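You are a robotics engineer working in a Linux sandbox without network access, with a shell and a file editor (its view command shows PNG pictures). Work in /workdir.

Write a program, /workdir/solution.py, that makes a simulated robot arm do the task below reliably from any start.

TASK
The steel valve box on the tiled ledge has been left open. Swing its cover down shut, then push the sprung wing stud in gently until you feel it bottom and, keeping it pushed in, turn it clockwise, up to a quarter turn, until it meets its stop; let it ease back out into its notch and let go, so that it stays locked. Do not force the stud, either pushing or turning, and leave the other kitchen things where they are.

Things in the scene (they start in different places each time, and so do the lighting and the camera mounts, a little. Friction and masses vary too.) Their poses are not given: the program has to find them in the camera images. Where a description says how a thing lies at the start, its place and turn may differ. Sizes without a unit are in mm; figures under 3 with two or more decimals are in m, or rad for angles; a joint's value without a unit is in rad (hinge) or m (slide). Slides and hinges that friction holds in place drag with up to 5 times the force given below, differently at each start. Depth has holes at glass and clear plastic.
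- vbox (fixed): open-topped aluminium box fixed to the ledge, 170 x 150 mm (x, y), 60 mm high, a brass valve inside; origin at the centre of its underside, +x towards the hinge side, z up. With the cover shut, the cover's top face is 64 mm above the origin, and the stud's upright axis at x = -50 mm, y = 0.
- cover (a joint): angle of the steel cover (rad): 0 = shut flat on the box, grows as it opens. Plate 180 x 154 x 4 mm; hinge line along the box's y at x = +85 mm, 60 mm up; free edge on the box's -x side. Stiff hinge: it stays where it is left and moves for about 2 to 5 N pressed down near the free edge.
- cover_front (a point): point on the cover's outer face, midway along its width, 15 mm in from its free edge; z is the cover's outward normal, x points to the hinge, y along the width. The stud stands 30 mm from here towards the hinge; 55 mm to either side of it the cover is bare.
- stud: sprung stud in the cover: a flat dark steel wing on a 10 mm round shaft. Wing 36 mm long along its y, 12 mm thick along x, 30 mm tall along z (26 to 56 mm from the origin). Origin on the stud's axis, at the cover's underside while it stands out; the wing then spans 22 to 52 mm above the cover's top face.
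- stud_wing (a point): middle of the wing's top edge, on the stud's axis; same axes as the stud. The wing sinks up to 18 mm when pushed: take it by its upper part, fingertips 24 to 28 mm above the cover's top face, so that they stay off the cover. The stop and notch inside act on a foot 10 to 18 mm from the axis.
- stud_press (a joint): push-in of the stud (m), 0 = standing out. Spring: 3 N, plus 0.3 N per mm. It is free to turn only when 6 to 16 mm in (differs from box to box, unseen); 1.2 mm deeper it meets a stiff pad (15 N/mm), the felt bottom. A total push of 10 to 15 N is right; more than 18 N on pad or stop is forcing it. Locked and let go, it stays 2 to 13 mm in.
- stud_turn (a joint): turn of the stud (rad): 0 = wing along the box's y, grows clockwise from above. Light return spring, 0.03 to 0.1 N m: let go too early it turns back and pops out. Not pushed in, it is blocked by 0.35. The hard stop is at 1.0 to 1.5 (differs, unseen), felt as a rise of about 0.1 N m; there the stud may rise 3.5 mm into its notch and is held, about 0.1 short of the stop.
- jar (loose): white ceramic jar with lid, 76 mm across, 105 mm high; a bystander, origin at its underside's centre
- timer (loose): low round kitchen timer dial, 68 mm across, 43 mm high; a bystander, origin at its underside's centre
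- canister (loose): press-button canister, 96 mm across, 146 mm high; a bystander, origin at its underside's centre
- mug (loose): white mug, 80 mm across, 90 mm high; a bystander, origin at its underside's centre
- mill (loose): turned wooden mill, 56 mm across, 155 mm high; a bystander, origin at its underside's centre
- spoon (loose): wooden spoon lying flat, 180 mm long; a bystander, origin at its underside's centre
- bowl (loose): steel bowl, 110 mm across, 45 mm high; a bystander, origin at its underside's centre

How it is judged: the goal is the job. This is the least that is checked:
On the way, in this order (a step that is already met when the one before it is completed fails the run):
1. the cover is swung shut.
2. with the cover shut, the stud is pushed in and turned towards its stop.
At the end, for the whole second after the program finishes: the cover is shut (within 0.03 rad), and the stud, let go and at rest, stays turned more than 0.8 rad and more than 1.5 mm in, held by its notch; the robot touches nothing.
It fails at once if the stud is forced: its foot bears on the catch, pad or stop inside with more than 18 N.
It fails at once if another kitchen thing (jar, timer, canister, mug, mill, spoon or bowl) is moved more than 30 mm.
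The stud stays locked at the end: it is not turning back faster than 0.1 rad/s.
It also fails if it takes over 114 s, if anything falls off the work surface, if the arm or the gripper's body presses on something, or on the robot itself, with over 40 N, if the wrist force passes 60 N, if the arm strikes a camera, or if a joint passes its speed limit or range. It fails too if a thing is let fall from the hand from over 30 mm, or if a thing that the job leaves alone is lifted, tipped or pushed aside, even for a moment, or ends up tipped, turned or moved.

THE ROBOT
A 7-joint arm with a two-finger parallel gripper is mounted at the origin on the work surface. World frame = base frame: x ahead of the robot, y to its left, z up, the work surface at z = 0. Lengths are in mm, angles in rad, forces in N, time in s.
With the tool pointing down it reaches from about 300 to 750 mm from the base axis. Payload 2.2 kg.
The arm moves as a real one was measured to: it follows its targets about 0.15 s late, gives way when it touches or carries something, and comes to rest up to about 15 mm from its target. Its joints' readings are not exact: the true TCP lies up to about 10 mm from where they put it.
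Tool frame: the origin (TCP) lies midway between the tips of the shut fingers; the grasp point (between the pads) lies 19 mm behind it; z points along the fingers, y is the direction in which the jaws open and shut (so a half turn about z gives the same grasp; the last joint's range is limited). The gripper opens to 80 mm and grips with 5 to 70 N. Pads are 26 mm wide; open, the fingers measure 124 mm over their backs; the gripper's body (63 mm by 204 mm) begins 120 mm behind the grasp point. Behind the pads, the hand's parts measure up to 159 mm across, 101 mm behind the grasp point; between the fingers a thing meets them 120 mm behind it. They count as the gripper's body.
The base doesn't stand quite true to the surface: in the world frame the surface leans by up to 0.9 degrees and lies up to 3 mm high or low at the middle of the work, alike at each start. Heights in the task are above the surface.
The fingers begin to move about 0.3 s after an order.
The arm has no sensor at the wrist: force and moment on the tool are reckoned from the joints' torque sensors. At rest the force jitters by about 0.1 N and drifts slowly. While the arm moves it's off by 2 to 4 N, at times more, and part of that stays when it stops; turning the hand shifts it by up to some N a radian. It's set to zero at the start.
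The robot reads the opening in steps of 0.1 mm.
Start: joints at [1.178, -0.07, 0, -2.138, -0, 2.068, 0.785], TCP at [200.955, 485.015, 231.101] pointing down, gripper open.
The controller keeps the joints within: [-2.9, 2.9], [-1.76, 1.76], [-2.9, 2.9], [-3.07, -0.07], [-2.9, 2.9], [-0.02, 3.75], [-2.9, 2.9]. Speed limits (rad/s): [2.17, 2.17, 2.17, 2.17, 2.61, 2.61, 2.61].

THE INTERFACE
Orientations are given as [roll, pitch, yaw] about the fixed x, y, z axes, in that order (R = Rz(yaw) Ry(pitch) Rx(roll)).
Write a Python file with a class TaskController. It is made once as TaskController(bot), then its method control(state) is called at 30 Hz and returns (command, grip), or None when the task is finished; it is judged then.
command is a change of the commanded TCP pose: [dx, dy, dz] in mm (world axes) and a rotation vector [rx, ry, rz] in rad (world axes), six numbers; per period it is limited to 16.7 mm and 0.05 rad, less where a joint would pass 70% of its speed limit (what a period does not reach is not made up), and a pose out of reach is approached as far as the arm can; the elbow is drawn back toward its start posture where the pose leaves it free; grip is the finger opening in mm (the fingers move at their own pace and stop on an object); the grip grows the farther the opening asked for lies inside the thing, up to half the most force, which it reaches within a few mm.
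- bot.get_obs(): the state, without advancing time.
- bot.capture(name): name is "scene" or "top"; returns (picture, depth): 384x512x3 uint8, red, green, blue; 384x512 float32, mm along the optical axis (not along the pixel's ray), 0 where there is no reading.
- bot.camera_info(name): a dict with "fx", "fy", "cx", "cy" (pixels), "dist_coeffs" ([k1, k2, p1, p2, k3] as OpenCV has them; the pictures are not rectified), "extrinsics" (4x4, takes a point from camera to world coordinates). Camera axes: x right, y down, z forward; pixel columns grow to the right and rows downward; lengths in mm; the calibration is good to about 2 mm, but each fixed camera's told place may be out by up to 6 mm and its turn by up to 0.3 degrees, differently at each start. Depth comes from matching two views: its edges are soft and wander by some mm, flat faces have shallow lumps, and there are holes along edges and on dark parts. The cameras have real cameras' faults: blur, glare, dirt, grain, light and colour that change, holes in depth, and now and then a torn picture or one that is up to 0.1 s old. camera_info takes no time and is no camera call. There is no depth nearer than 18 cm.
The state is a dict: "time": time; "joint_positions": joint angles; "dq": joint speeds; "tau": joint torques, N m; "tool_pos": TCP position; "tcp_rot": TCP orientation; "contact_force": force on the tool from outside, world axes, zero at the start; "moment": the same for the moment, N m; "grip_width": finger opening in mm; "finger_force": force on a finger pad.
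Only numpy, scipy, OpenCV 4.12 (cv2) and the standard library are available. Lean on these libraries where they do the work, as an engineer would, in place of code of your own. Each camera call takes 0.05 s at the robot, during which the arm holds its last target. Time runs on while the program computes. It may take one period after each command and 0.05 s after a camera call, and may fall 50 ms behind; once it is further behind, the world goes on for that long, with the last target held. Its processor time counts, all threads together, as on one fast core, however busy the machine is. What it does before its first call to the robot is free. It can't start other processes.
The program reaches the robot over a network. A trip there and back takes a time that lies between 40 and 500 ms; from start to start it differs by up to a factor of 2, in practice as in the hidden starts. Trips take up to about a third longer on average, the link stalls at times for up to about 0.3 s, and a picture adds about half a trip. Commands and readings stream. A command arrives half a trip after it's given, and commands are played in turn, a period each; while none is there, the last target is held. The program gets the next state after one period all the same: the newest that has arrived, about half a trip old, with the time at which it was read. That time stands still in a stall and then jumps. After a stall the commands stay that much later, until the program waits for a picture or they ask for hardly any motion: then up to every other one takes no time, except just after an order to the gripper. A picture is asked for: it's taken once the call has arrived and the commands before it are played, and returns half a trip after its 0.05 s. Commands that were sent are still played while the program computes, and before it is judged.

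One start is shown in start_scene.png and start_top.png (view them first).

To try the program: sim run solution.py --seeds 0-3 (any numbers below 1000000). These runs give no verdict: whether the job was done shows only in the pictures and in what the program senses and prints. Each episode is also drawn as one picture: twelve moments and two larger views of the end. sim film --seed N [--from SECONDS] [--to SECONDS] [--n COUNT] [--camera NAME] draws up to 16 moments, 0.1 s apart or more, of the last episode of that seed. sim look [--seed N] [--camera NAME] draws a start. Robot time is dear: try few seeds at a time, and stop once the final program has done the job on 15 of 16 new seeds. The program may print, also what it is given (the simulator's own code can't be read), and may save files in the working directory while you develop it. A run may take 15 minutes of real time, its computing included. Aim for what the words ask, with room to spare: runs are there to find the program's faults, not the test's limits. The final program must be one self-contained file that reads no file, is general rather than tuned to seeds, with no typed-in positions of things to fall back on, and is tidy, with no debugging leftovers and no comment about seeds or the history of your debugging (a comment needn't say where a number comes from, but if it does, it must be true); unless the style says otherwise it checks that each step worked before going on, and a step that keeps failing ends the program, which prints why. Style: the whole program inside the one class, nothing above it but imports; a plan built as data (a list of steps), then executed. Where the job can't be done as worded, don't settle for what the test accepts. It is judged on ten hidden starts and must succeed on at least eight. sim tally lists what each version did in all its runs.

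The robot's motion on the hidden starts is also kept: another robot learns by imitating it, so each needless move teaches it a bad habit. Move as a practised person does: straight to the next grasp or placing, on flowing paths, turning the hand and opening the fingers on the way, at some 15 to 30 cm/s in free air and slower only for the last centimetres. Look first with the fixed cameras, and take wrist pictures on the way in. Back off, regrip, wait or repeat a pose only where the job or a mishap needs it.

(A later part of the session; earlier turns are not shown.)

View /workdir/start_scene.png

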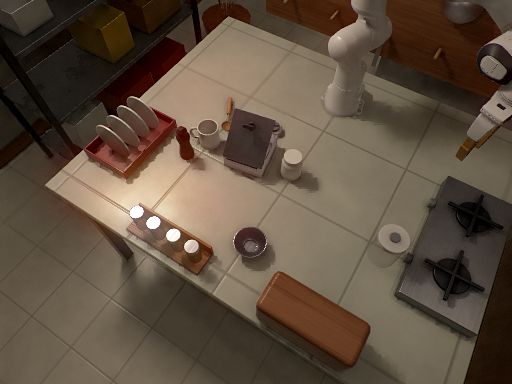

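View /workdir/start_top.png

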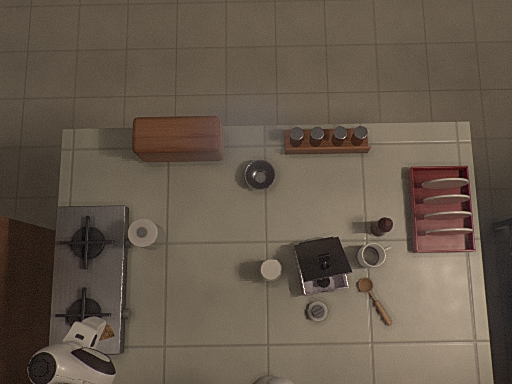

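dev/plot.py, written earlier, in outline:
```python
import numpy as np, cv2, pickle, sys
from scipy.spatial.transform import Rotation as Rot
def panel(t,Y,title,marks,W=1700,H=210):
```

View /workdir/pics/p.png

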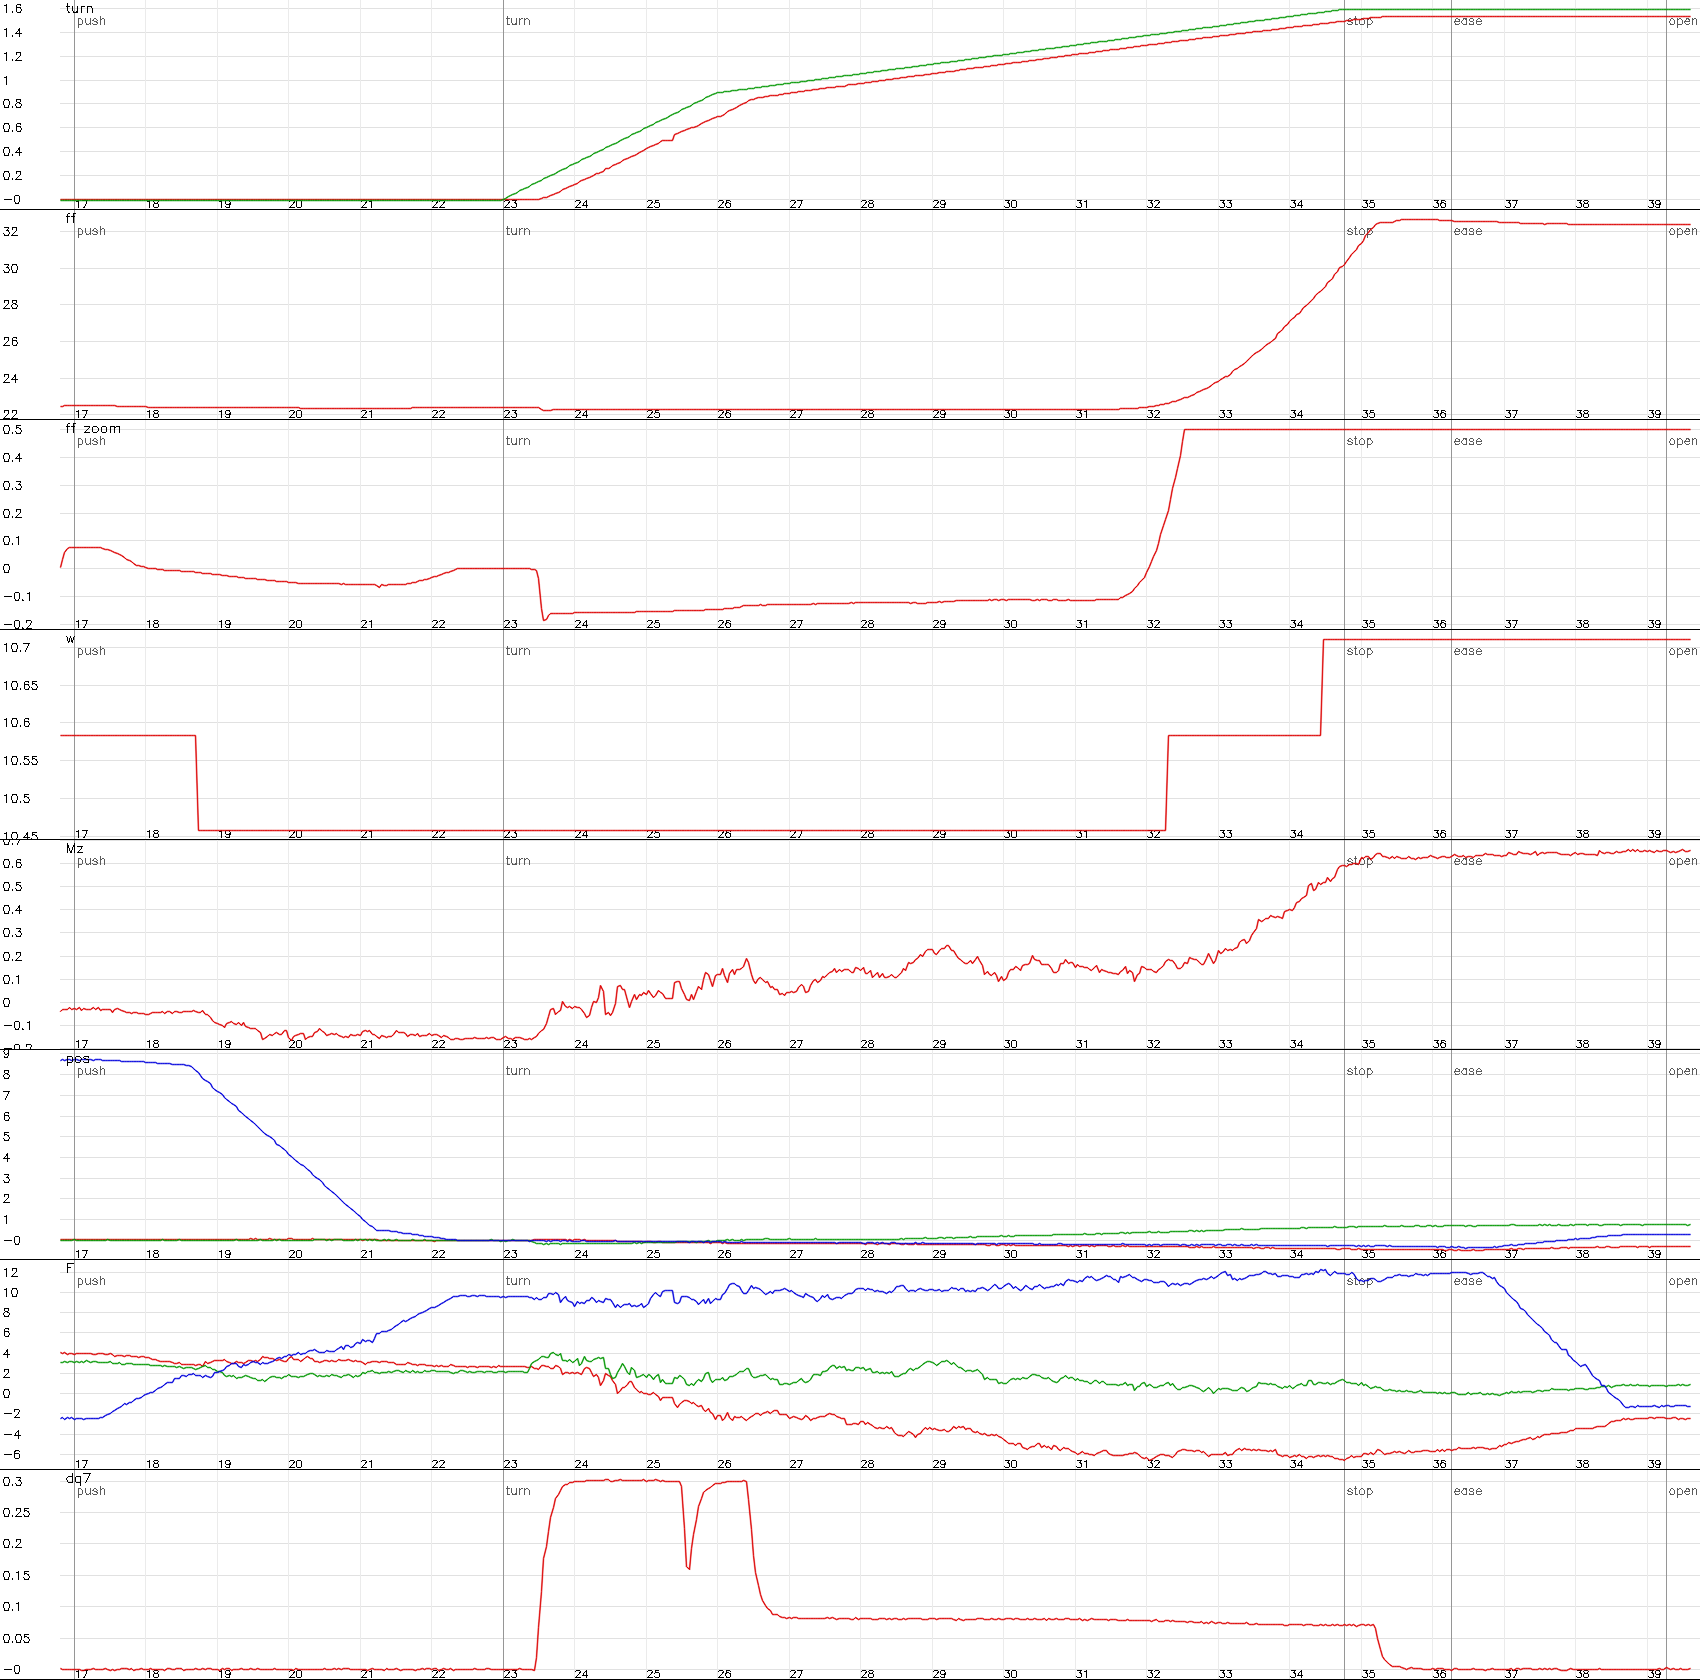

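```bash
cd /workdir/dev; cat > p4.py <<'E'
from plot import *
d,A=load('../data/e2_593.pkl'); t=A['t']; T=A['time']; yaw=np.unwrap(A['R'].as_euler('xyz')[:,2]); i=dict(d['marks'])['turn']
k=(t>27.5)&(t<35); f=(t>28)&(t<31); c=np.polyfit(T[f],yaw[f],1); print(c)
lag=yaw-np.polyval(c,T)
for j in np.where(k)[0][::6]: print('%.2f turn %.3f lag %.4f ff %.3f Mz %.3f'%(t[j],yaw[i]-yaw[j],lag[j],A['finger_force'][j],A['moment'][j,2]))
for j in range(int(39.5*30),int(41*30),2): print('%.2f turn %.3f ff %.3f Mz %.3f z %.2f w %.1f'%(t[j],yaw[i]-yaw[j],A['finger_force'][j],A['moment'][j,2],A['tool_pos'][j,2],A['grip_width'][j]))
E
python3 p4.py
```

```text
[-0.08030592  3.06008191]
27.53 turn 0.934 lag 0.0006 ff 22.290 Mz 0.118
27.73 turn 0.947 lag 0.0005 ff 22.291 Mz 0.135
27.93 turn 0.967 lag 0.0003 ff 22.293 Mz 0.150
28.13 turn 0.983 lag 0.0002 ff 22.294 Mz 0.139
28.33 turn 0.998 lag 0.0001 ff 22.296 Mz 0.108
28.53 turn 1.015 lag 0.0000 ff 22.295 Mz 0.116
28.73 turn 1.031 lag -0.0000 ff 22.293 Mz 0.173
28.93 turn 1.046 lag -0.0001 ff 22.293 Mz 0.226
29.13 turn 1.063 lag -0.0001 ff 22.296 Mz 0.232
29.33 turn 1.080 lag -0.0001 ff 22.300 Mz 0.204
29.53 turn 1.096 lag -0.0001 ff 22.302 Mz 0.181
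29.73 turn 1.112 lag -0.0001 ff 22.303 Mz 0.122
29.93 turn 1.128 lag -0.0000 ff 22.303 Mz 0.090
30.13 turn 1.143 lag -0.0001 ff 22.304 Mz 0.143
30.33 turn 1.159 lag -0.0000 ff 22.304 Mz 0.164
30.53 turn 1.176 lag 0.0000 ff 22.304 Mz 0.165
30.73 turn 1.192 lag 0.0001 ff 22.303 Mz 0.128
30.93 turn 1.207 lag 0.0002 ff 22.303 Mz 0.174
31.13 turn 1.224 lag 0.0003 ff 22.303 Mz 0.149
31.33 turn 1.240 lag 0.0004 ff 22.304 Mz 0.131
31.53 turn 1.256 lag 0.0006 ff 22.306 Mz 0.123
31.73 turn 1.271 lag 0.0010 ff 22.324 Mz 0.126
31.93 turn 1.287 lag 0.0016 ff 22.374 Mz 0.153
32.13 turn 1.302 lag 0.0022 ff 22.480 Mz 0.131
32.33 turn 1.318 lag 0.0029 ff 22.663 Mz 0.182
32.53 turn 1.333 lag 0.0037 ff 22.928 Mz 0.172
32.73 turn 1.348 lag 0.0047 ff 23.268 Mz 0.172
32.93 turn 1.363 lag 0.0059 ff 23.682 Mz 0.170
33.13 turn 1.376 lag 0.0070 ff 24.098 Mz 0.226
33.33 turn 1.392 lag 0.0085 ff 24.710 Mz 0.268
33.53 turn 1.407 lag 0.0100 ff 25.371 Mz 0.317
33.73 turn 1.419 lag 0.0114 ff 25.940 Mz 0.374
33.93 turn 1.435 lag 0.0135 ff 26.792 Mz 0.393
34.13 turn 1.449 lag 0.0151 ff 27.552 Mz 0.437
34.33 turn 1.464 lag 0.0171 ff 28.364 Mz 0.482
34.53 turn 1.478 lag 0.0189 ff 29.216 Mz 0.537
34.73 turn 1.492 lag 0.0207 ff 30.088 Mz 0.592
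34.93 turn 1.506 lag 0.0226 ff 31.007 Mz 0.597
39.50 turn 1.534 ff 32.389 Mz 0.659 z 84.32 w 10.7
39.57 turn 1.534 ff 32.388 Mz 0.649 z 84.33 w 10.7
39.63 turn 1.534 ff 32.388 Mz 0.655 z 84.33 w 10.7
39.70 turn 1.534 ff 32.388 Mz 0.660 z 84.33 w 10.7
39.77 turn 1.534 ff 32.388 Mz 0.650 z 84.31 w 10.7
39.83 turn 1.535 ff 20.713 Mz 0.500 z 84.32 w 11.2
39.90 turn 1.543 ff 2.028 Mz 0.073 z 84.51 w 16.3
39.97 turn 1.551 ff 0.108 Mz 0.061 z 84.93 w 21.5
40.03 turn 1.557 ff 0.000 Mz 0.027 z 85.22 w 29.0
40.10 turn 1.560 ff 0.000 Mz 0.015 z 85.27 w 35.5
40.17 turn 1.562 ff 0.000 Mz 0.010 z 85.26 w 38.2
40.23 turn 1.563 ff 0.000 Mz 0.005 z 85.23 w 39.6
40.30 turn 1.563 ff 0.000 Mz 0.013 z 85.25 w 39.9
40.37 turn 1.563 ff 0.000 Mz 0.017 z 85.26 w 39.9
40.43 turn 1.563 ff 0.000 Mz 0.011 z 85.24 w 39.9
40.50 turn 1.564 ff 0.000 Mz 0.019 z 85.23 w 39.9
40.57 turn 1.564 ff 0.000 Mz 0.022 z 85.24 w 39.9
40.63 turn 1.564 ff 0.000 Mz 0.016 z 85.22 w 39.9
40.70 turn 1.564 ff 0.000 Mz 0.013 z 85.24 w 39.9
40.77 turn 1.564 ff 0.000 Mz 0.007 z 85.24 w 39.9
40.83 turn 1.564 ff 0.000 Mz 0.007 z 85.24 w 39.9
40.90 turn 1.564 ff 0.000 Mz 0.009 z 85.25 w 39.9
40.97 turn 1.564 ff 0.000 Mz 0.004 z 85.25 w 39.9
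```

```bash
cd /workdir; cat > solution.py <<'E'
import cv2
import numpy as np
from scipy import ndimage, optimize
from scipy.spatial.transform import Rotation


class TaskController:
    """Shuts the valve box's cover, then locks its wing stud: push, turn, ease out.

    The hand points straight down throughout, so a pose is [x, y, z, yaw] (mm, rad).
    A cover pose is [box x, box y, box yaw, opening angle], heights being above the
    ledge. A point on the cover is [distance from the hinge, y, height above its face].
    Steps are generators that yield once a period and return None, or why they failed.
    """

    DT = 1 / 30
    TRIES = 3
    TIME_LIMIT = 108.0

    # The box (mm).
    HINGE_X, HINGE_Z = 85.0, 60.0
    COVER_LENGTH, COVER_HALF_WIDTH, COVER_THICKNESS = 180.0, 77.0, 4.0
    SHUT_Z = HINGE_Z + COVER_THICKNESS
    STUD = (135.0, 0.0, 0.0)
    PRESS_POINT = (160.0, 55.0, 0.0)

    # A finger seen from the side (mm): its thickness at heights above its tip.
    FINGER_HEIGHTS = (0.0, 17.5, 37.5, 57.5, 74.0, 80.0, 110.0)
    FINGER_THICKNESS = (2.0, 12.0, 21.0, 28.5, 34.0, 38.5, 38.5)
    FINGER_SIDE = 10.0

    # Fingertip heights above the shut cover, and jaw openings (mm).
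    GRASP_HEIGHT, CLEAR_HEIGHT = 26.0, 70.0
    JAWS_OPEN, JAWS_LOOSE, JAWS_GRIP = 40.0, 24.0, 10.2

    ARM_STIFFNESS = 1.0     # N per mm that the target lies beyond the fingertips
    PUSH_FORCE = 12.0       # N
    FREE_TURN = 0.88        # rad; the stop lies beyond this
    MOST_TURN = 1.72        # rad; a quarter turn plus the twist of the pads
    STOP_RISE = 0.15        # N more on the pads when the stop twists the wing in them

    def __init__(self, bot):
        self.bot = bot
        self.state = None
        self.history = []
        self.target = None
        self.sent = None
        self.grip = 80.0
        self.cover = None       # mean of both cameras
        self.seen_cover = None  # as the scene camera alone has it
        self.wing = None        # hand pose, by the arm's readings, that grasps the wing
        self.rest_force = 0.0
        self.bottom_z = None
        # (name, action, step to go on from when it fails)
        self.plan = [
            ("find the box", self.find_box, "find the box"),
            ("shut the cover", self.shut_cover, "shut the cover"),
            ("sight the stud", self.sight_stud, "sight the stud"),
            ("reach the wing", self.reach_wing, "reach the wing"),
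            ("grip the wing", self.grip_wing, "reach the wing"),
            ("push the stud in", self.push_stud, "reach the wing"),
            ("turn to the stop", self.turn_stud, "reach the wing"),
            ("ease out and let go", self.release_stud, "reach the wing"),
            ("withdraw", self.withdraw, "withdraw"),
        ]
        self.run = self.execute()

    # ---------------------------------------------------------------- execution

    def control(self, state):
        self.observe(state)
        if self.target is None:
            self.target = self.pose()
            self.sent = self.target.copy()
        if state["time"] > self.TIME_LIMIT:
            print("Stopped: out of time.")
            return None
        try:
            next(self.run)
        except StopIteration:
            return None
        step = np.clip(self.target - self.sent, [-12, -12, -12, -0.048], [12, 12, 12, 0.048])
        self.sent += step
        return [*step[:3], 0.0, 0.0, step[3]], self.grip

    def execute(self):
        names = [name for name, _, _ in self.plan]
        failures = dict.fromkeys(names, 0)
        index = 0
        while index < len(self.plan):
            name, action, resume = self.plan[index]
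            fault = yield from action()
            if fault is None:
                index += 1
                continue
            failures[name] += 1
            print(f"Could not {name}: {fault}.")
            if failures[name] == self.TRIES:
                print(f"Stopped: '{name}' failed {self.TRIES} times.")
                if self.cover is not None:
                    yield from self.withdraw()
                return
            index = names.index(resume)
        print("The cover is shut and the stud is locked.")

    # -------------------------------------------------------------------- steps

    def find_box(self):
        poses = []
        for camera in ("scene", "top"):
            view = self.look(camera)
            guess = self.find_slope(view)
            if guess is None:
                return f"the {camera} camera shows no raised cover"
            pose, support = self.fit_cover(view, guess)
            if support < 0.55:
                return f"the cover's outline is unclear to the {camera} camera"
            poses.append(pose)
        if np.any(np.abs(poses[0] - poses[1]) > [30, 30, 0.08, 0.1]):
            return "the cameras disagree on where it is"
        self.cover = np.mean(poses, axis=0)
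        self.seen_cover = poses[0]
        yield

    def shut_cover(self):
        """Press beside the stud with shut fingers, held side-on to the scene camera."""
        def press_point(angle, height=0.0):
            return self.cover_to_world([*self.cover[:3], angle], np.add(self.PRESS_POINT, [0, 0, height]))

        to_camera = self.bot.camera_info("scene")["extrinsics"][:3, 3] - press_point(0)
        yaw = np.arctan2(to_camera[1], to_camera[0])
        touch = press_point(self.cover[3])
        above = press_point(self.cover[3], 25)
        route = [([*above[:2], max(above[2] + 45, 190), yaw], 280), ([*above, yaw], 200), ([*touch, yaw], 110)]
        route += [([*press_point(a), yaw], 90) for a in np.linspace(self.cover[3], 0.05, 8)]
        self.grip = 0.0
        for _ in self.glide(route):
            if self.press_force() > 40:
                break
            yield

        seated = False
        while not seated and self.press_force() < 40 and self.pose()[2] > self.SHUT_Z - 18:
            self.target[2] -= 24 * self.DT
            yield
            before = self.earlier(0.2)
            seated = (before["tool_pos"][2] - self.pose()[2] < 1.0
                      and self.press_force() - self.press_force(before) > 2.0
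                      and self.pose()[2] < self.SHUT_Z + 18)
        if seated:
            self.cover_z = before["tool_pos"][2]
            self.view = self.look("scene")
            if self.cover_angle(self.view) < 0.06:
                return None
        yield from self.glide([([*self.target[:2], above[2] + 45, yaw], 150)])
        self.cover[3] = max(self.cover_angle(self.look("scene")), 0.05)
        return "it did not come down flat on the box"

    def sight_stud(self):
        """Measure the way from fingertips to stud in one camera, so that its errors cancel."""
        view, self.view = self.view or self.look("scene"), None
        tips, support = self.find_fingertips(view)
        if support < 0.5:
            yield
            return "the fingertips are unclear in the picture"
        stud = self.cover_to_world([*self.seen_cover[:3], 0.0], self.STUD)
        place = view["state"]["tool_pos"][:2] + stud[:2] - tips
        yaw = (self.cover[2] + self.seen_cover[2]) / 2 + np.pi / 2
        self.wing = np.array([*place, self.cover_z + self.GRASP_HEIGHT, yaw])

    def reach_wing(self):
        start = self.target.copy()
        over = self.wing + [0, 0, self.CLEAR_HEIGHT - self.GRASP_HEIGHT, 0]
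        lifted = np.array([*start[:2], max(start[2], self.cover_z + 30), start[3]])
        clear = lifted + [0.15, 0.15, 1.0, 0.35] * (over - lifted)
        route = [(lifted, 180), (clear, 180), (over, 180), (self.wing, 90)]
        for _ in self.glide(route):
            if self.target[2] > self.cover_z + 15:
                self.grip = self.JAWS_OPEN
            if self.grip == self.JAWS_OPEN and self.target[2] > self.pose()[2] - 60 and False:
                break
            yield
        yield from self.come_to_rest()

        # Joint friction leaves the hand some mm off its target: trim that out.
        along = np.array([np.cos(self.wing[3]), np.sin(self.wing[3])])
        deadline = self.state["time"] + 4.0
        while self.state["time"] < deadline and self.press_force() < 3:
            error = self.wing - self.pose()
            miss = np.abs([error[:2] @ along, error[:2] @ [-along[1], along[0]], error[2], error[3]])
            if np.all(miss < [1.5, 2.5, 1.5, 0.025]):
                return None
            self.target += 1.8 * self.DT * error
            yield
        yield from self.withdraw()
        return "the open jaws did not come down around it"

    def grip_wing(self):
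        self.rest_force = np.mean([s["contact_force"][2] for s in self.history[-4:]])
        offset = self.target - self.pose()
        for opening in np.r_[np.linspace(20, 14, 4), np.linspace(13, self.JAWS_GRIP, 5)]:
            self.grip = opening
            yield
        deadline = self.state["time"] + 2.0
        while self.state["time"] < deadline:
            yield
            force = self.state["finger_force"]
            if force > 12 and abs(force - self.earlier(0.1)["finger_force"]) < 0.5:
                if self.state["grip_width"] < 13:
                    return None
                break
        yield from self.withdraw()
        return "the pads did not close flat on it"

    def push_stud(self):
        """Keep the target just so far below the fingertips as gives the push wanted."""
        top = self.pose()[2]
        lead = self.PUSH_FORCE / self.ARM_STIFFNESS
        deadline = self.state["time"] + 8.0
        while self.state["time"] < deadline:
            z = self.pose()[2]
            self.target[2] += np.clip(5 * (z - lead - self.target[2]), -20, 20) * self.DT
            self.give_way()
            yield
            if self.earlier(0.25)["tool_pos"][2] - z > 0.25 or z - self.target[2] < lead - 1:
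                continue
            push = self.state["contact_force"][2] - self.rest_force
            if push < self.PUSH_FORCE - 1:
                lead = min(lead + 3 * self.DT, 20)
            elif 5 < top - z < 21:
                self.bottom_z = z
                return None
            else:
                break
        fault = f"no bottom was felt ({top - self.pose()[2]:.1f} mm in)"
        yield from self.withdraw()
        return fault

    def turn_stud(self):
        """Turn briskly through the free part, then creep until the pads feel the stop."""
        speed, met = 0.0, False
        track = []
        deadline = self.state["time"] + 30.0
        while self.state["time"] < deadline:
            turn = self.wing[3] - self.pose()[3]
            ordered = self.wing[3] - self.target[3]
            force = self.state["finger_force"]
            track.append((turn, force))
            rise = force - min(f for t, f in track if t > turn - 0.1)
            met = rise > (self.STOP_RISE if turn > self.FREE_TURN else 1.0)
            if met or turn > self.MOST_TURN:
                break
            # Orders still under way when the stop is felt will be played, so few may be.
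            creep = np.clip(4 * (0.1 - (ordered - turn)), 0.03, 0.11)
            brisk = np.sqrt(2 * 1.5 * max(self.FREE_TURN - ordered, 0.0))
            speed = min(speed + 2.0 * self.DT, 0.7, max(brisk, creep))
            self.target[3] -= speed * self.DT
            self.give_way()
            yield
        # Take the twist off the stop, lest its friction hold the stud down.
        relaxed = self.pose()[3] + 0.06
        for yaw in np.linspace(self.target[3], relaxed, 6)[1:]:
            self.target[3] = yaw
            yield
        if met and turn > self.FREE_TURN:
            return None
        yield from self.withdraw()
        return f"it {'jammed' if met else 'met no stop'} at {turn:.2f} rad"

    def release_stud(self):
        low = self.pose()[2]
        while self.pose()[2] - low < 3.5 and self.target[2] < low + 7:
            self.target[2] += 16 * self.DT
            yield
        for opening in np.r_[np.linspace(self.JAWS_GRIP, 16, 15), np.linspace(17, self.JAWS_LOOSE, 4)]:
            self.grip = opening
            yield
        # A wing that is not held by the notch follows the opening jaws and stays on the pads.
        deadline = self.state["time"] + 2.0
        while self.state["time"] < deadline:
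            yield
            if self.state["grip_width"] > 19 and max(s["finger_force"] for s in self.history[-4:]) < 0.05:
                return None
        yield from self.withdraw()
        return "the wing turned back with the jaws"

    def withdraw(self):
        """Open the jaws and rise clear of the stud."""
        self.grip = self.JAWS_OPEN
        deadline = self.state["time"] + 1.5
        while self.state["grip_width"] < 19 and self.state["time"] < deadline:
            yield
        height = max(self.target[2], self.SHUT_Z + self.CLEAR_HEIGHT + 20)
        yield from self.glide([([*self.target[:2], height, self.target[3]], 150)])
        yield from self.come_to_rest()
        if self.state["finger_force"] > 0.5:
            return "the fingers still touch something"

    # ------------------------------------------------------------------- motion

    def glide(self, route):
        """Move the target through [(pose, mm/s), ...] in one flow, with rounded corners."""
        poses = np.array([self.target] + [pose for pose, _ in route])
        legs = np.diff(poses, axis=0)
        travel = np.linalg.norm(legs[:, :3], axis=1) / [speed for _, speed in route]
        times = np.r_[0, np.cumsum(np.maximum(travel, np.abs(legs[:, 3]) / 1.35) + 1e-6)]
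        window = np.hanning(15)
        margin = len(window) * self.DT
        ticks = np.arange(-margin + 3 * self.DT, times[-1] + margin - self.DT, self.DT)
        path = [np.convolve(np.interp(ticks, times, axis), window / window.sum(), "valid") for axis in poses.T]
        for pose in np.transpose(path):
            self.target = pose.copy()
            yield
        self.target = poses[-1].copy()

    def come_to_rest(self):
        deadline = self.state["time"] + 1.5
        while self.state["time"] < deadline:
            pace = np.linalg.norm(self.state["tool_pos"] - self.earlier(0.1)["tool_pos"])
            if pace < 2 and np.linalg.norm(self.target[:3] - self.state["tool_pos"]) < 16:
                return
            yield

    def give_way(self):
        """Let the target drift to where the stud holds the hand, so as not to lean on it."""
        self.target[:2] += 1.0 * self.DT * (self.state["tool_pos"][:2] - self.target[:2])

    # ----------------------------------------------------------------- readings

    def observe(self, state):
        self.state = state
        if not self.history or state["time"] > self.history[-1]["time"]:
            self.history.append(state)

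    def earlier(self, seconds):
        """The newest reading that is at least so much older than the present one."""
        time = self.state["time"] - seconds
        return next((s for s in reversed(self.history) if s["time"] <= time), self.history[0])

    def pose(self):
        return np.array([*self.state["tool_pos"], self.state["tcp_rot"][2]])

    def press_force(self, state=None):
        """Force on both fingertips together."""
        return 2 * (state or self.state)["finger_force"]

    # ------------------------------------------------------------------- vision

    def look(self, camera):
        """Take a picture, with its points and its camera levelled to the ledge."""
        picture, depth = self.bot.capture(camera)
        self.observe(self.bot.get_obs())
        info = self.bot.camera_info(camera)
        mount = np.array(info["extrinsics"], float)
        rows, columns = np.indices(depth.shape)
        rays = np.dstack([(columns - info["cx"]) / info["fx"], (rows - info["cy"]) / info["fy"], np.ones(depth.shape)])
        points = (rays * depth[..., None]) @ mount[:3, :3].T + mount[:3, 3]
        usable = (depth > 0) & (points[..., 0] > 150) & (np.hypot(points[..., 0], points[..., 1]) < 900)
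        ledge = self.fit_plane(points[usable][::7], (25, 12, 7), np.zeros(3))
        level = Rotation.from_rotvec([ledge[1], -ledge[0], 0]).as_matrix()
        origin = np.array([0, 0, ledge[2]])
        return {
            "image": cv2.GaussianBlur(np.log(picture.astype(np.float32) + 12), (0, 0), 0.6),
            "points": (points - origin) @ level,
            "usable": usable,
            "axes": level.T @ mount[:3, :3],
            "eye": (mount[:3, 3] - origin) @ level,
            "focal": np.array([info["fx"], info["fy"]]),
            "centre": np.array([info["cx"], info["cy"]]),
            "state": self.state,
        }

    def find_slope(self, view):
        """Rough cover pose: the raised patch that is most like a leaning plate of its size."""
        points = view["points"]
        raised = view["usable"] & (points[..., 2] > 55) & (points[..., 2] < 260)
        cores, count = ndimage.label(ndimage.binary_erosion(ndimage.binary_closing(raised, iterations=2), iterations=6))
        best, best_score = None, 0.3
        for label in range(1, count + 1):
            patch = points[(cores == label) & raised]
            if len(patch) < 100:
                continue
            plane = self.fit_plane(patch, (15, 8, 5), np.linalg.lstsq(np.c_[patch[:, :2], np.ones(len(patch))], patch[:, 2], rcond=None)[0])
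            angle, yaw = np.arctan(np.hypot(*plane[:2])), np.arctan2(-plane[1], -plane[0])
            if angle < 0.12:
                continue
            middle = patch.mean(axis=0)
            from_hinge = (plane @ [*middle[:2], 1] - self.SHUT_Z) / np.sin(angle)
            pose = np.array([0, 0, yaw, angle])
            pose[:2] = middle[:2] - self.cover_to_world(pose, [from_hinge, 0, 0])[:2]
            local = self.world_to_cover(pose, points[raised])
            across = local[np.all(np.abs(local - [105, 0, 0]) < [75, 100, 6], axis=1), 1]
            if len(across) < 100:
                continue
            left, right = np.percentile(across, [3, 97])
            pose[:2] += (left + right) / 2 * np.array([-np.sin(yaw), np.cos(yaw)])
            score = np.mean(np.abs(self.face_heights(view, pose)) < 7) - abs(right - left - 135) / 150
            if score > best_score:
                best, best_score = pose, score
        return best

    def fit_cover(self, view, pose):
        """Refine a cover pose on its outline and its depth. Also: the share of outline found."""
        length, half = self.COVER_LENGTH, self.COVER_HALF_WIDTH
        sides = [((s, side * half, 0), (0, side, 0), 1.0) for side in (-1, 1) for s in np.linspace(10, length - 10, 20)]
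        for y in np.linspace(9 - half, half - 9, 18):
            sides += [((length, y, 0), (1, 0, 0), 1.0), ((0, y, 0), (-1, 0, 0), 0.3)]
        rim, outward, trust = (np.array(column, float) for column in zip(*sides))
        facing = np.sum((self.world_to_cover(pose, view["eye"]) - rim) * outward, axis=1) > 0
        rim[facing, 2] = -self.COVER_THICKNESS / 2
        local = self.world_to_cover(pose, view["points"])
        bare = np.hypot(local[..., 0] - 125, local[..., 1]) > 35
        face = view["points"][view["usable"] & bare & np.all(np.abs(local - [90, 0, 0]) < [72, 60, 9], axis=2)][::3]
        if len(face) < 30:
            return pose, 0.0

        fit = np.r_[pose, 0.0]  # the last entry is the depth's offset from the face
        for reach in (4.0, 2.5, 1.5):
            pixels = self.project(view, self.cover_to_world(fit, rim))
            normals = self.edge_normals(pixels, self.project(view, self.cover_to_world(fit, rim + outward[:, [1, 0, 2]])))
            edges, weights = self.find_edges(view, pixels, normals, reach)

            def residuals(x):
                outline = np.sum((self.project(view, self.cover_to_world(x, rim)) - edges) * normals, axis=1)
                heights = self.world_to_cover(x, face)[:, 2] - x[4]
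                return np.r_[outline * weights * trust / 0.4, heights * 2 / np.sqrt(len(face)), x[4] / 2]

            result = optimize.least_squares(residuals, fit, loss="cauchy", x_scale=[1, 1, 0.01, 0.01, 1], ftol=1e-4)
            fit = result.x
        return fit[:4], np.mean((np.abs(result.fun[:len(rim)]) < 1.5) & (weights > 0.3))

    def cover_angle(self, view):
        """The opening angle that suits the scene camera's depth best."""
        angles = np.arange(-0.05, 1.2, 0.02)
        misfit = [np.minimum(np.abs(self.face_heights(view, [*self.seen_cover[:3], a])), 10).mean() for a in angles]
        return angles[np.argmin(misfit)]

    def face_heights(self, view, pose):
        """How far the depth lies above the cover's face, over a grid on it."""
        grid = np.stack(np.meshgrid(np.linspace(15, 165, 12), np.linspace(-62, 62, 10), [0]), axis=-1).reshape(-1, 3)
        last = np.array(view["usable"].shape[::-1]) - 1
        u, v = np.rint(self.project(view, self.cover_to_world(pose, grid))).astype(int).clip(0, last).T
        return self.world_to_cover(pose, view["points"][v, u])[:, 2]

    def find_fingertips(self, view):
        """Where the shut fingers stand on the cover, from their dark orange wedge."""
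        heights = np.r_[np.linspace(5, 70, 14), np.linspace(85, 105, 4)]
        axes = Rotation.from_euler("xyz", view["state"]["tcp_rot"]).as_matrix()

        def outline(place, heights, inset=0.0):
            thickness = np.interp(heights, self.FINGER_HEIGHTS, self.FINGER_THICKNESS) - inset
            wedge = [(self.FINGER_SIDE, side * t, -h) for side in (-1, 1) for t, h in zip(thickness, heights)]
            tips = np.concatenate([place, np.full_like(place[..., :1], self.SHUT_Z)], axis=-1)
            return self.project(view, tips[..., None, :] + np.array(wedge) @ axes.T)

        shifts = np.arange(-30, 31, 1.5)
        places = view["state"]["tool_pos"][:2] + np.stack(np.meshgrid(shifts, shifts), axis=-1).reshape(-1, 2)
        fingerlike = view["image"] @ np.float32([1.0, 0.0, -1.4])
        contrast = self.sample(fingerlike, outline(places, heights, 4)) - self.sample(fingerlike, outline(places, heights, -5))
        place = places[np.argmax(np.clip(contrast, -0.4, 0.4).mean(axis=1))]

        for reach in (2.0, 1.5):
            pixels = outline(place, heights)
            normals = self.edge_normals(pixels, outline(place, heights + 1))
            edges, weights = self.find_edges(view, pixels, normals, reach)
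            result = optimize.least_squares(
                lambda x: np.sum((outline(x, heights) - edges) * normals, axis=1) * weights / 0.4, place, loss="cauchy")
            place = result.x
        return place, np.mean((np.abs(result.fun) < 1.5) & (weights > 0.3))

    def find_edges(self, view, pixels, normals, reach):
        """The strongest colour step within reach of each pixel along its normal, and a weight for it."""
        offsets = np.arange(-reach - 0.5, reach + 0.51, 0.25)
        profiles = self.sample(view["image"], pixels[:, None] + offsets[:, None] * normals[:, None])
        steps = np.linalg.norm(ndimage.uniform_filter1d(profiles[:, 4:] - profiles[:, :-4], 3, axis=0), axis=2)
        peak = steps.argmax(axis=1)
        weights = np.minimum(steps.max(axis=1) / 0.15, 1) * (peak > 0) * (peak < steps.shape[1] - 1)
        return pixels + offsets[2:-2][peak, None] * normals, weights

    # ----------------------------------------------------------------- geometry

    def cover_to_world(self, pose, local):
        x, y, yaw, angle = pose[:4]
        s, across, height = np.asarray(local, float).T
        height = height + self.COVER_THICKNESS
        ahead = self.HINGE_X - s * np.cos(angle) + height * np.sin(angle)
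        return np.stack([x + ahead * np.cos(yaw) - across * np.sin(yaw),
                         y + ahead * np.sin(yaw) + across * np.cos(yaw),
                         self.HINGE_Z + s * np.sin(angle) + height * np.cos(angle)], axis=-1)

    def world_to_cover(self, pose, points):
        frame = self.cover_to_world(pose, np.vstack([np.zeros(3), np.eye(3)]))
        return (points - frame[0]) @ (frame[1:] - frame[0]).T

    @staticmethod
    def project(view, points):
        local = (points - view["eye"]) @ view["axes"]
        return local[..., :2] / local[..., 2:] * view["focal"] + view["centre"]

    @staticmethod
    def sample(image, pixels):
        return cv2.remap(image, pixels.astype(np.float32), None, cv2.INTER_CUBIC)

    @staticmethod
    def edge_normals(pixels, further_along):
        tangents = further_along - pixels
        return tangents[:, ::-1] * [1, -1] / np.linalg.norm(tangents, axis=1, keepdims=True)

    @staticmethod
    def fit_plane(points, bands, plane):
        """z = plane @ [x, y, 1], refitted on the points within each band of it in turn."""
        basis = np.c_[points[:, :2], np.ones(len(points))]
        for band in bands:
            near = np.abs(basis @ plane - points[:, 2]) < band
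            plane = np.linalg.lstsq(basis[near], points[near, 2], rcond=None)[0]
        return plane
E
cat > dev/wrap.py <<'E'


import pickle
_Sol = TaskController
class _Bot:
    def __init__(s, b, o): s.b = b; s.o = o
    def get_obs(s): return s.b.get_obs()
    def camera_info(s, c): return s.b.camera_info(c)
    def capture(s, c):
        im, dp = s.b.capture(c)
        s.o.pics.append(dict(c=c, im=im, dp=dp, info=s.b.camera_info(c), i=len(s.o.log), st=s.b.get_obs()))
        return im, dp
class TaskController(_Sol):
    def __init__(s, bot):
        s.log = []; s.pics = []; s.marks = []
        _Sol.__init__(s, _Bot(bot, s))
        def mk(n, f):
            def g():
                s.marks.append((n.split()[0], len(s.log)))
                return (yield from f())
            return g
        s.plan = [(n, mk(n, f), r) for n, f, r in s.plan]
    def control(s, st):
        r = _Sol.control(s, st)
        s.log.append(dict(st, cp=s.sent[:3].copy(), cr=Rotation.from_euler('xyz', [np.pi, 0, s.sent[3]]).as_quat(), g=s.grip))
        if r is None:
            s.bot.capture('scene')
            c = s.pics[0]['info']['extrinsics']
            tag = '%d_%d' % (c[0, 3] * 10 % 1000, c[1, 3] * 10 % 1000)
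            pickle.dump(dict(log=s.log, pics=s.pics, marks=s.marks, cover=s.cover, seen=s.seen_cover, wing=s.wing), open('data/r_%s.pkl' % tag, 'wb'))
            print('LOG', tag, 'cover', np.round(s.cover, 2), [(n, round(i / 30, 1)) for n, i in s.marks])
        return r
E
cat > dev/go.sh <<'E'
cd /workdir; cat solution.py dev/wrap.py > dev/logged.py; sim run dev/logged.py --seeds $1 | grep -v drawn
E
cat > dev/tf.py <<'E'
import sys; sys.path.insert(0,'/workdir')
import numpy as np, pickle, cv2, time
from solution import TaskController as TC, Rotation
np.set_printoptions(precision=2,suppress=True,linewidth=170)
class B:
    def __init__(s,p): s.p=p
    def capture(s,c): return s.p['im'],s.p['dp']
    def get_obs(s): return s.p['st']
    def camera_info(s,c): return s.p['info']
def view(p):
    c=TC(B(p)); return c,c.look(p['c'])
if __name__=='__main__':
    d=pickle.load(open('../data/e2_593.pkl','rb'))
    c,v=view(d['pics'][0]); t=time.time(); q,g=c.fit_cover(v,c.find_slope(v)); print(q,g,time.time()-t)
    c,v=view(d['pics'][2]); c.seen_cover=q; t=time.time(); print(c.cover_angle(v),time.time()-t); tips,g=c.find_fingertips(v); print(tips,g,v['state']['tool_pos'],time.time()-t)
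    print(v['state']['tool_pos'][:2]+c.cover_to_world([*q[:3],0],c.STUD)[:2]-tips, d['pics'][4]['st']['tool_pos'], d['log'][dict(d['marks'])['turn']]['tool_pos'])
E
cd dev; python3 tf.py
```

```text
[597.84 164.5    0.1    0.47] 0.868421052631579 0.04141426086425781
0.009999999999999995 0.007340669631958008
[509.56 216.87] 0.9722222222222222 [516.65 214.43  65.63] 0.017946958541870117
[555.18 157.08] [553.97 157.35  83.7 ] [554.45 156.64  84.05]
```

```bash
cd /workdir/dev; cat > tf2.py <<'E'
from tf import *
import glob
rng=np.random.default_rng(0)
for fn in sorted(glob.glob('../data/cap*.pkl')):
    d=pickle.load(open(fn,'rb'))
    for cn in('scene','top'):
      for im,dp in d[cn]['f'][:2]:
        c,v=view(dict(im=im,dp=dp,info=d[cn]['info'],st=d['st'],c=cn)); g=c.find_slope(v); q,s=c.fit_cover(v,g)
        Q=np.array([c.fit_cover(v,g+rng.normal(size=4)*[3,3,.03,.02])[0] for i in range(6)])
        print(fn[-8:],cn,g*[1,1,100,100],q*[1,1,100,100],'%.2f'%s,Q.std(0)*[1,1,100,100])
E
python3 tf2.py
```

```text
cap0.pkl scene [571.7  -47.4  -21.7   44.08] [566.26 -47.31 -26.12  43.99] 0.45 [6.61 0.6  0.33 0.28]
cap0.pkl scene [569.03 -48.42 -27.03  44.84] [560.34 -45.94 -26.79  45.7 ] 0.47 [4.05 0.39 0.27 0.36]
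cap0.pkl top [588.41 -58.09 -25.07  42.02] [596.34 -58.56 -26.93  42.51] 0.63 [1.8  0.48 0.18 0.37]
cap0.pkl top [583.17 -56.71 -20.44  43.81] [582.57 -54.87 -25.96  42.9 ] 0.91 [3.45 0.92 0.2  0.76]
cap1.pkl scene [596.02 165.78   6.82  47.34] [597.84 164.5    9.99  46.61] 0.87 [8.68 0.94 0.24 0.7 ]
cap1.pkl scene [592.95 165.36   7.87  48.25] [588.54 163.55   9.39  47.52] 0.61 [6.54 0.69 0.19 0.55]
cap1.pkl top [591.68 175.7   18.03  45.68] [592.09 172.77   7.26  45.43] 0.47 [3.16 0.09 0.24 0.57]
cap1.pkl top [592.29 176.42  20.54  45.87] [605.2  173.15   7.4   44.9 ] 0.64 [5.17 0.2  0.19 0.92]
cap2.pkl scene [578.43 -80.41 -39.22  71.17] [572.25 -81.22 -38.51  72.09] 0.67 [1.89 0.14 0.22 0.16]
cap2.pkl scene [576.98 -79.94 -38.29  72.18] [565.66 -80.85 -38.05  72.2 ] 0.78 [2.89 0.3  0.39 0.68]
cap2.pkl top [590.65 -83.41 -42.09  68.75] [587.1  -80.83 -38.84  66.64] 0.64 [7.64 3.15 1.11 1.08]
cap2.pkl top [587.07 -83.1  -42.03  71.52] [582.9  -79.13 -38.56  70.23] 0.63 [2.51 1.06 0.15 0.98]
cap3.pkl scene [543.26 -88.24  14.75  42.43] [530.71 -91.54  14.9   42.32] 0.55 [7.83 1.69 0.4  1.53]
cap3.pkl scene [542.08 -87.45  12.85  43.82] [534.42 -90.46  14.93  43.41] 0.66 [3.49 0.88 0.09 0.3 ]
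cap3.pkl top [561.25 -90.26   6.7   38.36] [566.93 -87.58  14.8   40.54] 0.46 [5.75 1.11 0.42 1.55]
cap3.pkl top [560.58 -86.68  21.57  37.71] [560.44 -88.61  15.18  40.81] 0.51 [5.99 0.96 0.47 0.35]
```

```bash
cd /workdir; python3 - <<'E'
s=open('solution.py').read()
s=s.replace('''        for y in np.linspace(9 - half, half - 9, 18):
            sides += [((length, y, 0), (1, 0, 0), 1.0), ((0, y, 0), (-1, 0, 0), 0.3)]
''','''        sides += [((length, y, 0), (1, 0, 0), 1.0) for y in np.linspace(9 - half, half - 9, 18)]
        sides += [((0, y, 0), (-1, 0, 0), 0.3) for y in np.linspace(9 - half, half - 9, 18)]
''')
s=s.replace('''            if self.grip == self.JAWS_OPEN and self.target[2] > self.pose()[2] - 60 and False:
                break
''','')
s=s.replace('''        self.bottom_z = None
''','''        self.cover_z = None     # the shut cover's height, by the arm's readings
        self.view = None        # scene picture of the fingertips on the shut cover
''').replace('''                self.bottom_z = z
''','')
open('solution.py','w').write(s)
E
cd dev; python3 tf2.py; python3 tf.py; sh go.sh 0-3
```

```text
cap0.pkl scene [571.7  -47.4  -21.7   44.08] [573.25 -47.82 -25.88  43.7 ] 0.95 [0.1  0.07 0.12 0.19]
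cap0.pkl scene [569.03 -48.42 -27.03  44.84] [573.46 -47.32 -26.45  44.9 ] 0.96 [0.14 0.07 0.11 0.17]
cap0.pkl top [588.41 -58.09 -25.07  42.02] [583.95 -55.1  -26.74  41.86] 0.87 [0.23 0.06 0.09 0.28]
cap0.pkl top [583.17 -56.71 -20.44  43.81] [583.69 -55.29 -26.32  42.09] 0.91 [0.17 0.05 0.1  0.22]
cap1.pkl scene [596.02 165.78   6.82  47.34] [595.18 164.15   8.82  47.31] 0.95 [0.08 0.04 0.06 0.23]
cap1.pkl scene [592.95 165.36   7.87  48.25] [595.17 164.12   8.84  47.32] 0.96 [0.11 0.04 0.08 0.41]
cap1.pkl top [591.68 175.7   18.03  45.68] [591.53 173.17   6.5   43.92] 0.91 [0.31 0.07 0.09 0.36]
cap1.pkl top [592.29 176.42  20.54  45.87] [591.47 173.23   6.46  44.  ] 0.92 [0.26 0.08 0.13 0.31]
cap2.pkl scene [578.43 -80.41 -39.22  71.17] [582.83 -82.43 -38.59  70.91] 0.95 [0.15 0.17 0.12 0.2 ]
cap2.pkl scene [576.98 -79.94 -38.29  72.18] [582.34 -81.75 -39.04  71.63] 0.93 [0.27 0.24 0.15 0.53]
cap2.pkl top [590.65 -83.41 -42.09  68.75] [594.78 -83.97 -39.35  70.1 ] 0.95 [0.08 0.05 0.17 0.13]
cap2.pkl top [587.07 -83.1  -42.03  71.52] [593.84 -83.49 -39.52  70.82] 0.93 [0.51 0.19 0.21 1.48]
cap3.pkl scene [543.26 -88.24  14.75  42.43] [546.73 -87.8   15.12  41.73] 0.87 [0.15 0.16 0.35 0.82]
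cap3.pkl scene [542.08 -87.45  12.85  43.82] [546.85 -87.58  14.79  43.12] 0.87 [0.07 0.07 0.13 0.26]
cap3.pkl top [561.25 -90.26   6.7   38.36] [550.77 -90.5   14.96  39.32] 0.95 [0.38 0.14 0.04 0.79]
cap3.pkl top [560.58 -86.68  21.57  37.71] [551.22 -90.47  15.05  38.69] 0.92 [0.12 0.06 0.12 0.2 ]
[595.18 164.15   0.09   0.47] 0.9473684210526315 0.03493046760559082
0.009999999999999995 0.0071713924407958984
[509.56 216.87] 0.9722222222222222 [516.65 214.43  65.63] 0.018469810485839844
[552.46 157.31] [553.97 157.35  83.7 ] [554.45 156.64  84.05]
seed 0: ran (25.54 s, 0.12 s of it while the program computed)
  peaks (forces smoothed over 0.04 s; joint_speed as a share of its limit): {'wrist_N': 20.94, 'joint_speed': 0.6}
  printed:
    The cover is shut and the stud is locked.
    LOG 671_767 cover [ 5.8828e+02 -8.2920e+01 -3.9000e-01  7.1000e-01] [('find', 0.0), ('shut', 0.0), ('sight', 5.4), ('reach', 5.4), ('grip', 8.3), ('push', 9.5), ('turn', 11.6), ('ease', 18.8), ('withdraw', 21.3)]
seed 1: ran (25.37 s, 0.13 s of it while the program computed)
  peaks (forces smoothed over 0.04 s; joint_speed as a share of its limit): {'wrist_N': 20.86, 'joint_speed': 0.57}
  printed:
    The cover is shut and the stud is locked.
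    LOG 693_552 cover [5.9320e+02 1.6865e+02 8.0000e-02 4.6000e-01] [('find', 0.0), ('shut', 0.0), ('sight', 4.2), ('reach', 4.2), ('grip', 7.8), ('push', 8.9), ('turn', 11.6), ('ease', 18.5), ('withdraw', 21.1)]
seed 2: ran (23.17 s, 0.14 s of it while the program computed)
  peaks (forces smoothed over 0.04 s; joint_speed as a share of its limit): {'wrist_N': 22.54, 'joint_speed': 0.6}
  printed:
    The cover is shut and the stud is locked.
    LOG 862_828 cover [ 5.7816e+02 -5.1420e+01 -2.6000e-01  4.3000e-01] [('find', 0.0), ('shut', 0.0), ('sight', 4.7), ('reach', 4.7), ('grip', 7.6), ('push', 8.7), ('turn', 11.7), ('ease', 16.7), ('withdraw', 19.2)]
seed 3: ran (25.09 s, 0.13 s of it while the program computed)
  peaks (forces smoothed over 0.04 s; joint_speed as a share of its limit): {'wrist_N': 22.92, 'joint_speed': 0.57}
  printed:
    The cover is shut and the stud is locked.
    LOG 855_674 cover [ 5.4831e+02 -8.9170e+01  1.5000e-01  4.1000e-01] [('find', 0.0), ('shut', 0.0), ('sight', 4.8), ('reach', 4.8), ('grip', 8.2), ('push', 9.4), ('turn', 11.5), ('ease', 18.1), ('withdraw', 20.6)]
4 run
```

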